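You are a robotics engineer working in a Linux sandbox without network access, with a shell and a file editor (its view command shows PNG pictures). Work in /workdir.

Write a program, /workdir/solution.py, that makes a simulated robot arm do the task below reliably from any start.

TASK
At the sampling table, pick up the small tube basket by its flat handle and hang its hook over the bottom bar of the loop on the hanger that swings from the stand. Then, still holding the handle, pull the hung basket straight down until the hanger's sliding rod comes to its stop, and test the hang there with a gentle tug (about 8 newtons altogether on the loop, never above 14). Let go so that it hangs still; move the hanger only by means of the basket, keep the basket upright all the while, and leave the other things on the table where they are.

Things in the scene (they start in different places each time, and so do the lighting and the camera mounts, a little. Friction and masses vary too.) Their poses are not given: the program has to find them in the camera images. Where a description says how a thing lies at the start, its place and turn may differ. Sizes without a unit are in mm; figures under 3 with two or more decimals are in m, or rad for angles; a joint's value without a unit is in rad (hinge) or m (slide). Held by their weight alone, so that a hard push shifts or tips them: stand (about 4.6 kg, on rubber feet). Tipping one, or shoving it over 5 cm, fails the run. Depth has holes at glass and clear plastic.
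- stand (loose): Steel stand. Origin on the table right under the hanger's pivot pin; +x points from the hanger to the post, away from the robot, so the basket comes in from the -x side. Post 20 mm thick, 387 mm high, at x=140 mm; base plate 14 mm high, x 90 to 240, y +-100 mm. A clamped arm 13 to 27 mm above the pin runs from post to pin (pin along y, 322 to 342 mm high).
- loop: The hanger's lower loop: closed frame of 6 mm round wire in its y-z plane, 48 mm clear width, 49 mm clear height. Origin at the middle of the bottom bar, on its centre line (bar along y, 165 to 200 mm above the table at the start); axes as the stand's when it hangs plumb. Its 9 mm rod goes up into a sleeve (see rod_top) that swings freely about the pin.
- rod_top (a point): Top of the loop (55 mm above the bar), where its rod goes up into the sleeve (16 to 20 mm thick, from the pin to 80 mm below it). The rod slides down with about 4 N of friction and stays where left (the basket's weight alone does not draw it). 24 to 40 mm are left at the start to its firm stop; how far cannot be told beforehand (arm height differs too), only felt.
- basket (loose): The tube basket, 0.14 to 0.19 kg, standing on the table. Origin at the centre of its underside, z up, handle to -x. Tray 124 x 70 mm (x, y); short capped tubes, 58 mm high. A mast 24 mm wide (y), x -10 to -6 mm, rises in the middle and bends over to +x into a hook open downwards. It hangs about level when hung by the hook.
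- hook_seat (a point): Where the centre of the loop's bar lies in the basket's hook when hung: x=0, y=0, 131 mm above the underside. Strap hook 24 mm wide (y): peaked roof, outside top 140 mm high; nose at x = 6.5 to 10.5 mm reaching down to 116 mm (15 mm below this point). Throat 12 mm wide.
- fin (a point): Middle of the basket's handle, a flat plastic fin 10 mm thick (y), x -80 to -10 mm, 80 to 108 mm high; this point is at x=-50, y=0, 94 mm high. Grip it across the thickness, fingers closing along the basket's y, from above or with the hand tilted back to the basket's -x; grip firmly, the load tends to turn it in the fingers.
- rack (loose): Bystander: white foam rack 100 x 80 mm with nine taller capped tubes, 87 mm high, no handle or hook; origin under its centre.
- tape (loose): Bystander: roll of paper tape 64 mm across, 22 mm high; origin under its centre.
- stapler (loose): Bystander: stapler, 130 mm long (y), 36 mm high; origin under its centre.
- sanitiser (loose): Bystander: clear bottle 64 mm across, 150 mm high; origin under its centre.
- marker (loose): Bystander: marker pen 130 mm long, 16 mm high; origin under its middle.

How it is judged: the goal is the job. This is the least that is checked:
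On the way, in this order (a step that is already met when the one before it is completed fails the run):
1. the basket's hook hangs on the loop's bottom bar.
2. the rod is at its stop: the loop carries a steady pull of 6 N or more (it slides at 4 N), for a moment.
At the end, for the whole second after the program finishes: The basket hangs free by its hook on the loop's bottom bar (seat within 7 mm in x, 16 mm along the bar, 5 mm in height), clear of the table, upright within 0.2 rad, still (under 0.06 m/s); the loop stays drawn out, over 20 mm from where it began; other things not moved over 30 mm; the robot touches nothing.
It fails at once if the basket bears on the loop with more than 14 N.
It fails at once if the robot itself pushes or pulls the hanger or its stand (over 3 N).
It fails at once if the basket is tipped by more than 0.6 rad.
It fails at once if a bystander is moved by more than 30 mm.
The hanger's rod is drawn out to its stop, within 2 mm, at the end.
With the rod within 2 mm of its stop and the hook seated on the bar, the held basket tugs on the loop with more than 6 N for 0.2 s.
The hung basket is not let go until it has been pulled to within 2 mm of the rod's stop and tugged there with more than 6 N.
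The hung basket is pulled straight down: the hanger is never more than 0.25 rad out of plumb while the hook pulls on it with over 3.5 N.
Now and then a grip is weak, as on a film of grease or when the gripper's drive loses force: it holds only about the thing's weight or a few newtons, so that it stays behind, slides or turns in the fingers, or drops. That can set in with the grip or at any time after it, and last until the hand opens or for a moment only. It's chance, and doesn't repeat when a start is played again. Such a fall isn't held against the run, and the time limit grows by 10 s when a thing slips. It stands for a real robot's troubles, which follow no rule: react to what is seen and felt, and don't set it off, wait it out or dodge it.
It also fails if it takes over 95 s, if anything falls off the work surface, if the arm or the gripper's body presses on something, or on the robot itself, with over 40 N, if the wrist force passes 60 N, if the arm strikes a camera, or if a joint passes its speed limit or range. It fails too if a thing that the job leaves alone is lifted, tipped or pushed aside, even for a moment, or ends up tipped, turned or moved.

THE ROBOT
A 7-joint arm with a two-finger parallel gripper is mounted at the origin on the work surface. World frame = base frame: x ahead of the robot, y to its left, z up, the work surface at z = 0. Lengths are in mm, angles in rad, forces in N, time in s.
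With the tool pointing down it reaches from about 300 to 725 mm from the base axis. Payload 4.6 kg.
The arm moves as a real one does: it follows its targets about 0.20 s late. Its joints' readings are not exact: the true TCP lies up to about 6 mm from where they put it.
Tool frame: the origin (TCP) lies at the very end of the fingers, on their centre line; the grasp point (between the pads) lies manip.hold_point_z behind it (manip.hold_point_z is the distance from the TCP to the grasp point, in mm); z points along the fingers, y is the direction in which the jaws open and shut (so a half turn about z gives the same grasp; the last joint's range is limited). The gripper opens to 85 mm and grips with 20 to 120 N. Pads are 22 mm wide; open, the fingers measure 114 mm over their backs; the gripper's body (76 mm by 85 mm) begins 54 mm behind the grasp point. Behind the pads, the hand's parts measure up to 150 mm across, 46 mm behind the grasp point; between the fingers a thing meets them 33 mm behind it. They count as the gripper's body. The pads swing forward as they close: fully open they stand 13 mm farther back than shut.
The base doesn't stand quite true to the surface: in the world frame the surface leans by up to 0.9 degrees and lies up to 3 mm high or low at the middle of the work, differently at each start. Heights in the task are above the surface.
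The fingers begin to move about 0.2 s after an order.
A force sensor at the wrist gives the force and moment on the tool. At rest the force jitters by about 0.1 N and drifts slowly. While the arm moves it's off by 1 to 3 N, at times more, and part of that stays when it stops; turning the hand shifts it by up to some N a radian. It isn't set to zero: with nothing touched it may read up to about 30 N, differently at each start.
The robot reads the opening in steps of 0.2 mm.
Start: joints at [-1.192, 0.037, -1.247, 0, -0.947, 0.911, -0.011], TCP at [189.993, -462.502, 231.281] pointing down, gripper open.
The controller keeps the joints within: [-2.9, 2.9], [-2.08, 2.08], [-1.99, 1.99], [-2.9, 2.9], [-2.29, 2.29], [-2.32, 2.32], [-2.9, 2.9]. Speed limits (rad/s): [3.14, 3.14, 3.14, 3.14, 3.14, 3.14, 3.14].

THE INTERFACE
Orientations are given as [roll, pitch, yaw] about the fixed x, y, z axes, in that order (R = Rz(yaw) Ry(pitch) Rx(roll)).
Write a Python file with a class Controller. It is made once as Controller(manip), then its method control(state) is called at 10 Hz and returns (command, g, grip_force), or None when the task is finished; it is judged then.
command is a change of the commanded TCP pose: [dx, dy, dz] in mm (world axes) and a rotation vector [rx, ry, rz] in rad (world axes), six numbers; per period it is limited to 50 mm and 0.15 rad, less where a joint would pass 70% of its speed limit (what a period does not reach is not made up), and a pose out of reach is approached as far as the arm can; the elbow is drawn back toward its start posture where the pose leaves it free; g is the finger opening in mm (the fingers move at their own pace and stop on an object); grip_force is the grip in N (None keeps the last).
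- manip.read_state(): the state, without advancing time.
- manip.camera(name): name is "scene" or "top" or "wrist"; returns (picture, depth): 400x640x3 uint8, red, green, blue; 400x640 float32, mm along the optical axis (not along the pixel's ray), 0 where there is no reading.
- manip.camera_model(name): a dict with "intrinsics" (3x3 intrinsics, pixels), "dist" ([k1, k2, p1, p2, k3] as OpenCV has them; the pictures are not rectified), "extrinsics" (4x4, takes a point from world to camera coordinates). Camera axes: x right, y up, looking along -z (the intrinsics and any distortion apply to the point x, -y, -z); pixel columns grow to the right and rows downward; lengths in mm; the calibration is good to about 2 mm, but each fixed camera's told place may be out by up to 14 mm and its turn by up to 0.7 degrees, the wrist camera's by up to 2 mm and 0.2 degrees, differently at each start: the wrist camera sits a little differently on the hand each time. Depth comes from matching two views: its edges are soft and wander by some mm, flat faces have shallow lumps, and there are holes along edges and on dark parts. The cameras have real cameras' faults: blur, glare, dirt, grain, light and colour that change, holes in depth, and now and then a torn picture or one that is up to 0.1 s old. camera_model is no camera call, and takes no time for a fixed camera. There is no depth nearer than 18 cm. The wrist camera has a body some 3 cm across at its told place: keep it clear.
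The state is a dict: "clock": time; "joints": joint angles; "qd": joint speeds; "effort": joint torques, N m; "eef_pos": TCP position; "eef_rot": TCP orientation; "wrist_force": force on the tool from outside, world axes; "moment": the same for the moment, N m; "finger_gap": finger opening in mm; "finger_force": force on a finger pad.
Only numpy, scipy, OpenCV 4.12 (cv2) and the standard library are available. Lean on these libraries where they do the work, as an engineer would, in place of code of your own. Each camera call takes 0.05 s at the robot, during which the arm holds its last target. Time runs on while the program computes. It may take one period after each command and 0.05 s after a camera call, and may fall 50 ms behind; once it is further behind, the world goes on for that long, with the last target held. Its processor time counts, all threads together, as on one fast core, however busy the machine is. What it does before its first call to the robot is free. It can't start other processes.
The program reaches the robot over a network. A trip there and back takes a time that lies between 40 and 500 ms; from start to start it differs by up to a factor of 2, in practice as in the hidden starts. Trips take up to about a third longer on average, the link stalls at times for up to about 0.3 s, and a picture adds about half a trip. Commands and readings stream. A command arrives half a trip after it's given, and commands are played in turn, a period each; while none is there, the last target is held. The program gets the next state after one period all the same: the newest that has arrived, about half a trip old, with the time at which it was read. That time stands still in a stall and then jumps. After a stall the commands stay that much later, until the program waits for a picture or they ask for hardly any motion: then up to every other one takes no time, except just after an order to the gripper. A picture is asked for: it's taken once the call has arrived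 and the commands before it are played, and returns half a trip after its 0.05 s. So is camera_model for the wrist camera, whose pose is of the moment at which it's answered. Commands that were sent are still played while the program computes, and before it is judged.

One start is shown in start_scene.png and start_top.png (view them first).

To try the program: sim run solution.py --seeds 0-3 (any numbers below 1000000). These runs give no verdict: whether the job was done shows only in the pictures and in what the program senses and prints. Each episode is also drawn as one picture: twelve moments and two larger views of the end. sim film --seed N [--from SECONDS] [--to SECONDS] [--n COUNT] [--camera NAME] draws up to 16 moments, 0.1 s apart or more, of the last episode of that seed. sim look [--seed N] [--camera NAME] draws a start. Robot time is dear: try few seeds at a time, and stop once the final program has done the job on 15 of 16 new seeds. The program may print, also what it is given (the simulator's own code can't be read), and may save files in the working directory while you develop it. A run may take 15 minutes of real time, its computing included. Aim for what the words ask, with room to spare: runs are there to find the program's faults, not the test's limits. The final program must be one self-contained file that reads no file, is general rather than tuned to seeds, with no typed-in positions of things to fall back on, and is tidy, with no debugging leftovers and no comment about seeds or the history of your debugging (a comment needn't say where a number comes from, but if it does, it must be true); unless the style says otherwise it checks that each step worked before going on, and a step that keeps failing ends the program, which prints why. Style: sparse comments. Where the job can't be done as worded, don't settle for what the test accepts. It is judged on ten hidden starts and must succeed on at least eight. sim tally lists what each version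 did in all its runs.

View /workdir/start_scene.png

View /workdir/start_top.png

```bash
cd /workdir; ls -la; sim --help; sim run --help; sim film --help; sim look --help; nproc; python3 -V
```

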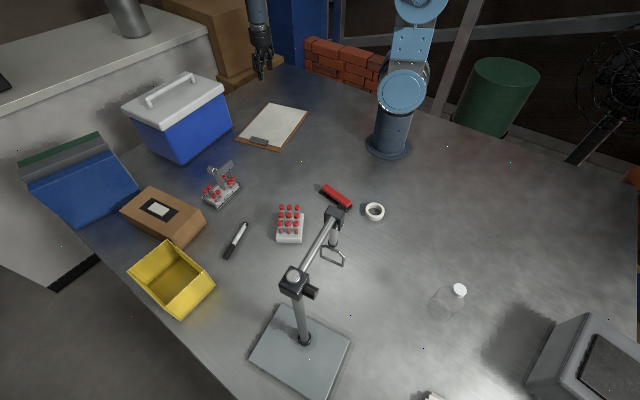

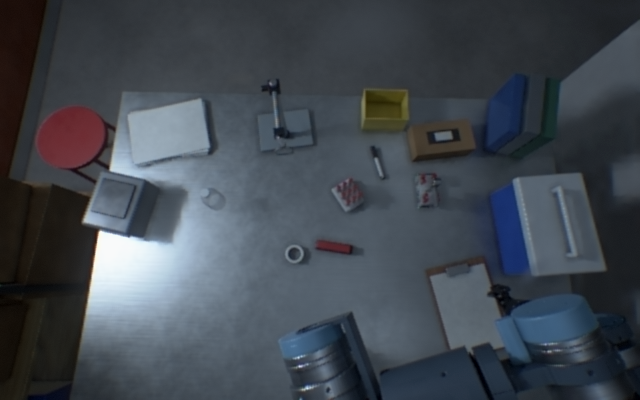

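```text
total 588
drwxr-xr-x  3 agent agent   4096 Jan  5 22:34 .
drwxr-xr-x 23 root  root    4096 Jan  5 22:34 ..
drwxr-xr-x  2 agent agent   4096 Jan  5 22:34 pics
-rw-r--r--  1 agent agent 338860 Jan  1  1970 start_scene.png
-rw-r--r--  1 agent agent 248660 Jan  1  1970 start_top.png
usage: sim [-h] {run,look,film,tally} ...

positional arguments:
  {run,look,film,tally}

options:
  -h, --help            show this help message and exit
usage: sim run [-h] [--seeds SEEDS] [--film] program

positional arguments:
  program

options:
  -h, --help     show this help message and exit
  --seeds SEEDS
  --film
usage: sim film [-h] [--seed SEED] [--from START] [--to STOP] [--n N]
                [--camera CAMERA]

options:
  -h, --help       show this help message and exit
  --seed SEED
  --from START
  --to STOP
  --n N
  --camera CAMERA
usage: sim look [-h] [--seed SEED] [--camera CAMERA]

options:
  -h, --help       show this help message and exit
  --seed SEED
  --camera CAMERA
4
Python 3.13.15
```

```bash
cd /workdir; mkdir -p d; cat > probe.py <<'E'
import numpy as np, pickle, time, os
class Controller:
    def __init__(s, m):
        s.m=m; s.n=0
    def control(s, st):
        m=s.m
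        if s.n==0:
            print(st, m.hold_point_z, [a for a in dir(m) if not a.startswith('_')])
            out={'st':st}
            for c in ('scene','top','wrist'):
                im,d=m.camera(c); cm=m.camera_model(c); out[c]=(im,d,cm); print(c,cm, m.read_state()['clock'])
            k=len(os.listdir('d'))
            pickle.dump(out,open('d/p%d.pkl'%time.time_ns(),'wb'))
        s.n+=1
        print(st['clock'])
        if s.n>3: return None
        return [0]*6,85,None
E
sim run probe.py --seeds 0-1; ls d pics; for s in 1 2 3 4 5 6; do sim look --seed $s; done
```

```text
seed 0: ran (2.09 s)
  peaks (forces smoothed over 0.04 s; joint_speed as a share of its limit): {'wrist_N': 0.03, 'joint_speed': 0.0}
  printed:
    {'clock': 0.0, 'joints': array([-1.19231119e+00,  3.71322558e-02, -1.24718758e+00,  6.34359618e-05,
           -9.47193056e-01,  9.10667196e-01, -1.12765113e-02]), 'qd': array([-0.00351745, -0.00247463, -0.00238891, -0.00010809,  0.00133037,
            0.00567933,  0.00042554]), 'effort': array([-2.52924724e-01, -5.48307298e+01,  4.82207069e+01, -2.43586640e+00,
            5.41566394e+00, -4.53254642e-02,  6.40070969e-02]), 'eef_pos': array([ 189.94803874, -462.32444015,  231.0522056 ]), 'eef_rot': array([-3.14152520e+00,  5.86712682e-04, -1.18105061e+00]), 'wrist_force': array([  7.85459641,  15.39814538, -25.81113266]), 'moment': array([ 0.50097084, -0.01764265,  0.139987  ]), 'finger_force': 0.0, 'finger_gap': 85.412} 18.700000000000003 ['Unreachable', 'camera', 'camera_model', 'hold_point_z', 'read_state']
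    scene {'intrinsics': array([[276.77777778,   0.        , 319.5       ],
           [  0.        , 276.77777778, 199.5       ],
           [  0.        ,   0.        ,   1.        ]]), 'dist': array([0.0016, 0.    , 0.    , 0.    , 0.    ]), 'extrinsics': array([[-5.71595377e-01,  8.20291901e-01,  1.99980666e-02,
             2.67550162e+02],
           [-6.40048344e-01, -4.60983581e-01,  6.14680612e-01,
             2.40537598e+02],
           [ 5.13436308e-01,  3.38548867e-01,  7.88522557e-01,
            -1.15142298e+03],
           [ 0.00000000e+00,  0.00000000e+00,  0.00000000e+00,
             1.00000000e+00]])} 0.1083
    top {'intrinsics': array([[352.73333333,   0.        , 319.5       ],
           [  0.        , 352.73333333, 199.5       ],
           [  0.        ,   0.        ,   1.        ]]), 'dist': array([-0.05,  0.06,  0.  ,  0.  ,  0.  ]), 'extrinsics': array([[ 1.60857346e-02, -9.99856717e-01, -5.27214468e-03,
             2.26222532e+01],
           [ 9.76161689e-01,  1.45626525e-02,  2.16555503e-01,
            -5.48695805e+02],
           [-2.16447698e-01, -8.62992000e-03,  9.76256072e-01,
            -1.20369116e+03],
           [ 0.00000000e+00,  0.00000000e+00,  0.00000000e+00,
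             1.00000000e+00]])} 0.2417
    wrist {'intrinsics': array([[392.96,   0.  , 312.03],
           [  0.  , 391.87, 202.01],
           [  0.  ,   0.  ,   1.  ]]), 'dist': array([-0.05149,  0.05464, -0.00058,  0.00043, -0.01781]), 'extrinsics': array([[-9.24869042e-01, -3.80284812e-01,  8.46942616e-04,
             4.82965703e+00],
           [ 3.61143000e-01, -8.79008676e-01, -3.11318937e-01,
            -4.35201934e+02],
           [ 1.19134333e-01, -2.87623380e-01,  9.50305110e-01,
            -5.34661560e+02],
           [ 0.00000000e+00,  0.00000000e+00,  0.00000000e+00,
             1.00000000e+00]])} 0.4333
    0.0
    0.5333
    0.6333
    0.7333
seed 1: ran (2.13 s)
  peaks (forces smoothed over 0.04 s; joint_speed as a share of its limit): {'wrist_N': 0.04, 'joint_speed': 0.0}
  printed:
    {'clock': 0.0, 'joints': array([-1.19230194e+00,  3.71416713e-02, -1.24720848e+00,  4.56823792e-05,
           -9.47187108e-01,  9.10706527e-01, -1.13063503e-02]), 'qd': array([-0.00339404, -0.00134365,  0.00396609,  0.00296863,  0.00238321,
            0.00383129,  0.00155372]), 'effort': array([ 5.26000913e-01, -5.50130325e+01,  4.82737510e+01, -2.22766552e+00,
            7.27359637e+00, -4.50288095e-03,  6.29040395e-02]), 'eef_pos': array([ 189.93740538, -462.30758026,  231.0380559 ]), 'eef_rot': array([-3.14154150e+00,  6.50592881e-04, -1.18101655e+00]), 'wrist_force': array([  2.37636641, -14.46445676,  -6.6499475 ]), 'moment': array([ 0.04163513, -0.00911817,  0.01824846]), 'finger_force': 0.0, 'finger_gap': 85.412} 18.700000000000003 ['Unreachable', 'camera', 'camera_model', 'hold_point_z', 'read_state']
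    scene {'intrinsics': array([[276.77777778,   0.        , 319.5       ],
           [  0.        , 276.77777778, 199.5       ],
           [  0.        ,   0.        ,   1.        ]]), 'dist': array([0.0016, 0.    , 0.    , 0.    , 0.    ]), 'extrinsics': array([[-6.27328269e-01,  7.78746173e-01, -3.69340992e-03,
             3.21625676e+02],
           [-6.23277819e-01, -4.99234186e-01,  6.01905298e-01,
             2.68831660e+02],
           [ 4.66887571e-01,  3.79894229e-01,  7.98558934e-01,
            -1.12523059e+03],
           [ 0.00000000e+00,  0.00000000e+00,  0.00000000e+00,
             1.00000000e+00]])} 0.1167
    top {'intrinsics': array([[352.73333333,   0.        , 319.5       ],
           [  0.        , 352.73333333, 199.5       ],
           [  0.        ,   0.        ,   1.        ]]), 'dist': array([-0.05,  0.06,  0.  ,  0.  ,  0.  ]), 'extrinsics': array([[-1.10405189e-01, -9.93878301e-01, -4.07631644e-03,
             9.14663818e+01],
           [ 9.71084605e-01, -1.08744824e-01,  2.12530593e-01,
            -5.35341892e+02],
           [-2.11672823e-01,  1.95060322e-02,  9.77145911e-01,
            -1.18280557e+03],
           [ 0.00000000e+00,  0.00000000e+00,  0.00000000e+00,
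             1.00000000e+00]])} 0.2583
    wrist {'intrinsics': array([[392.96,   0.  , 312.03],
           [  0.  , 391.87, 202.01],
           [  0.  ,   0.  ,   1.  ]]), 'dist': array([-0.05149,  0.05464, -0.00058,  0.00043, -0.01781]), 'extrinsics': array([[-9.24871545e-01, -3.80278713e-01,  8.51353713e-04,
             4.82899987e+00],
           [ 3.61155348e-01, -8.79058446e-01, -3.11164045e-01,
            -4.35327529e+02],
           [ 1.19077452e-01, -2.87479300e-01,  9.50355835e-01,
            -5.34635748e+02],
           [ 0.00000000e+00,  0.00000000e+00,  0.00000000e+00,
             1.00000000e+00]])} 0.4667
    0.0
    0.5667
    0.6667
    0.7667
seed 0 drawn, picture: /workdir/pics/film_2_0.png
seed 1 drawn, picture: /workdir/pics/film_2_1.png
2 run
d:
p1799188539823387530.pkl
p1799188539891447349.pkl

pics:
film_2_0.png
film_2_1.png
picture: /workdir/pics/look_1.png
picture: /workdir/pics/look_2.png
picture: /workdir/pics/look_3.png
picture: /workdir/pics/look_4.png
picture: /workdir/pics/look_5.png
picture: /workdir/pics/look_6.png
```

```bash
cd /workdir; python3 -c "
import cv2,numpy as np
ims=[cv2.imread(f'pics/look_{i}.png') for i in range(1,7)]
print(ims[0].shape)
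cv2.imwrite('m.png',np.vstack([np.hstack(ims[i:i+2]) for i in (0,2,4)]))"; python3 -c "import matplotlib; print('mpl')"; pip list 2>/dev/null
```

View /workdir/m.png

View /workdir/pics/film_2_0.png

```text
(400, 640, 3)
Traceback (most recent call last):
  File "<string>", line 1, in <module>
    import matplotlib; print('mpl')
    ^^^^^^^^^^^^^^^^^
ModuleNotFoundError: No module named 'matplotlib'
```

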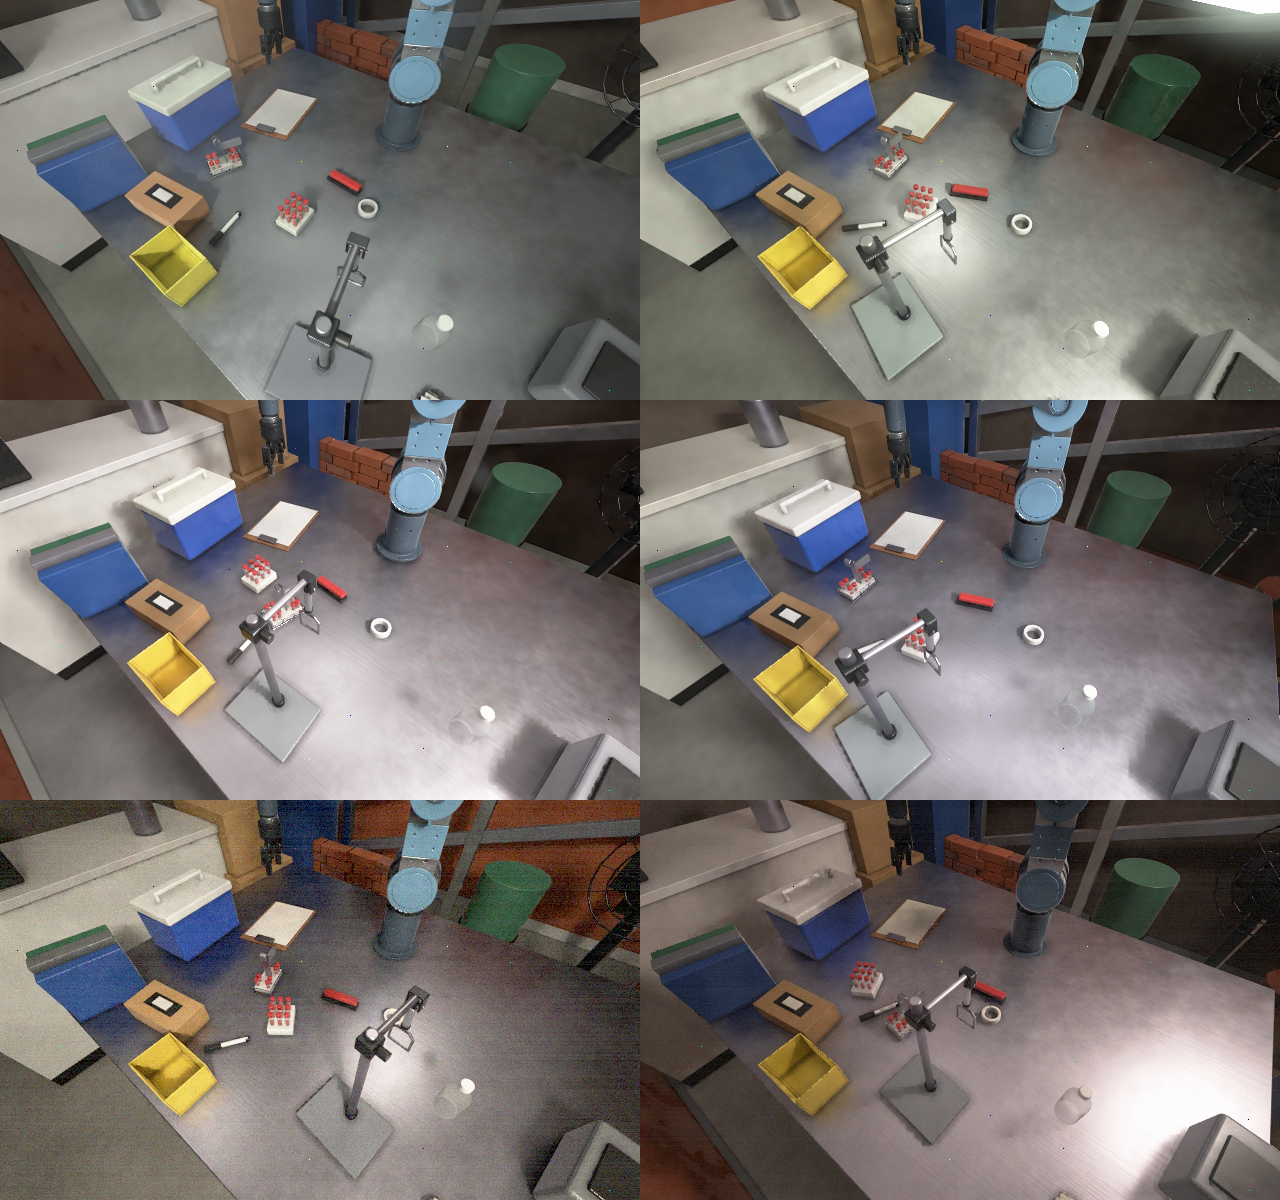

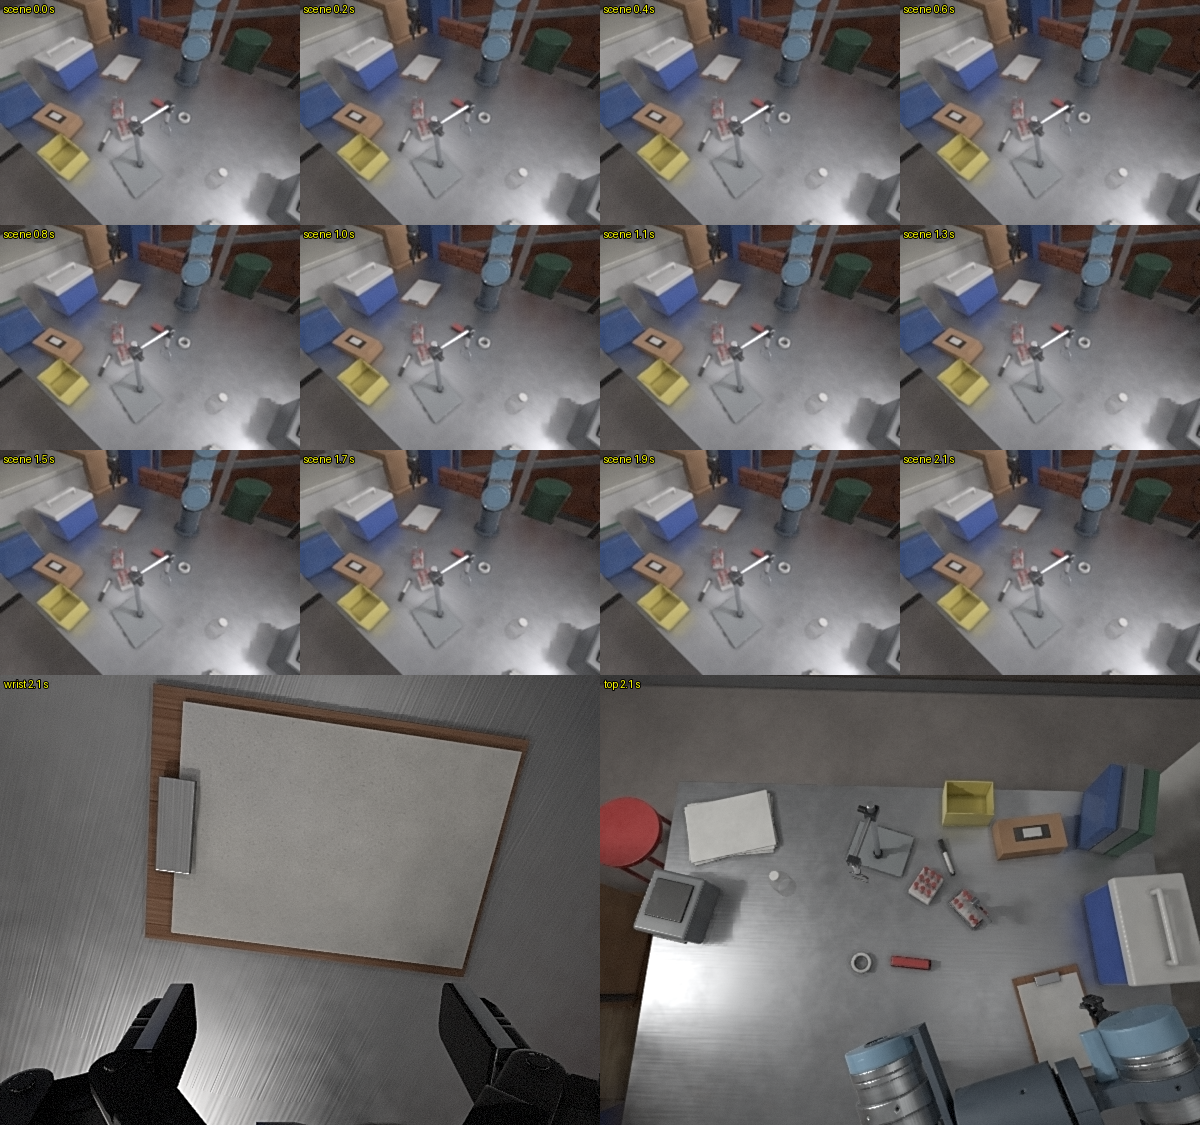

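```bash
cd /workdir; cat > u.py <<'E'
import numpy as np, cv2, pickle, glob
from scipy.spatial.transform import Rotation as Rot
np.set_printoptions(precision=3,suppress=True,linewidth=150)
def cloud(d,cm):
    u,v=np.meshgrid(np.arange(640.),np.arange(400.))
    n=cv2.undistortPoints(np.stack([u,v],-1).reshape(-1,1,2),cm['intrinsics'],cm['dist']).reshape(400,640,2)
    P=np.stack([n[...,0]*d,-n[...,1]*d,-d],-1)
    T=np.linalg.inv(cm['extrinsics'])
    return P@T[:3,:3].T+T[:3,3]
def col(z,a,b,ok=None):
    o=cv2.applyColorMap(np.clip((z-a)/(b-a)*255,0,255).astype(np.uint8),cv2.COLORMAP_TURBO)
    if ok is not None: o[~ok]=0
    return o
E
python3 -c "
from u import *
rows=[]
for f in sorted(glob.glob('d/p*')):
    o=pickle.load(open(f,'rb')); st=o['st']
    R=Rot.from_euler('xyz',st['eef_rot']).as_matrix()
    T=np.linalg.inv(o['wrist'][2]['extrinsics'])
    print(R); print(R.T@(T[:3,3]-st['eef_pos'])); print(R.T@T[:3,:3])
    r=[]
    for c in ('scene','top','wrist'):
        im,d,cm=o[c]; P=cloud(d,cm); print(c,np.linalg.inv(cm['extrinsics'])[:3,3]); r.append(col(P[...,2],-20,200 if c!='wrist' else 20,d>0))
    rows.append(np.vstack(r))
cv2.imwrite('m.png',cv2.resize(np.hstack(rows),None,fx=1.4,fy=1.4,interpolation=0))
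"
```

View /workdir/m.png

```text
[[ 0.38  -0.925 -0.   ]
 [-0.925 -0.38   0.001]
 [-0.001 -0.    -1.   ]]
[  80.116   -5.321 -141.595]
[[ 0.     0.95   0.311]
 [ 1.    -0.    -0.001]
 [-0.001  0.311 -0.95 ]]
scene [898.068 281.228 754.719]
top [ 274.716   20.222 1294.053]
wrist [ 225.333 -534.491  372.601]
[[ 0.38  -0.925 -0.   ]
 [-0.925 -0.38   0.001]
 [-0.001 -0.    -1.   ]]
[  80.177   -5.317 -141.646]
[[ 0.     0.951  0.311]
 [ 1.    -0.    -0.001]
 [-0.001  0.311 -0.951]]
scene [894.678 311.214 737.94 ]
top [ 279.593   55.763 1269.923]
wrist [ 225.35  -534.539  372.632]
```

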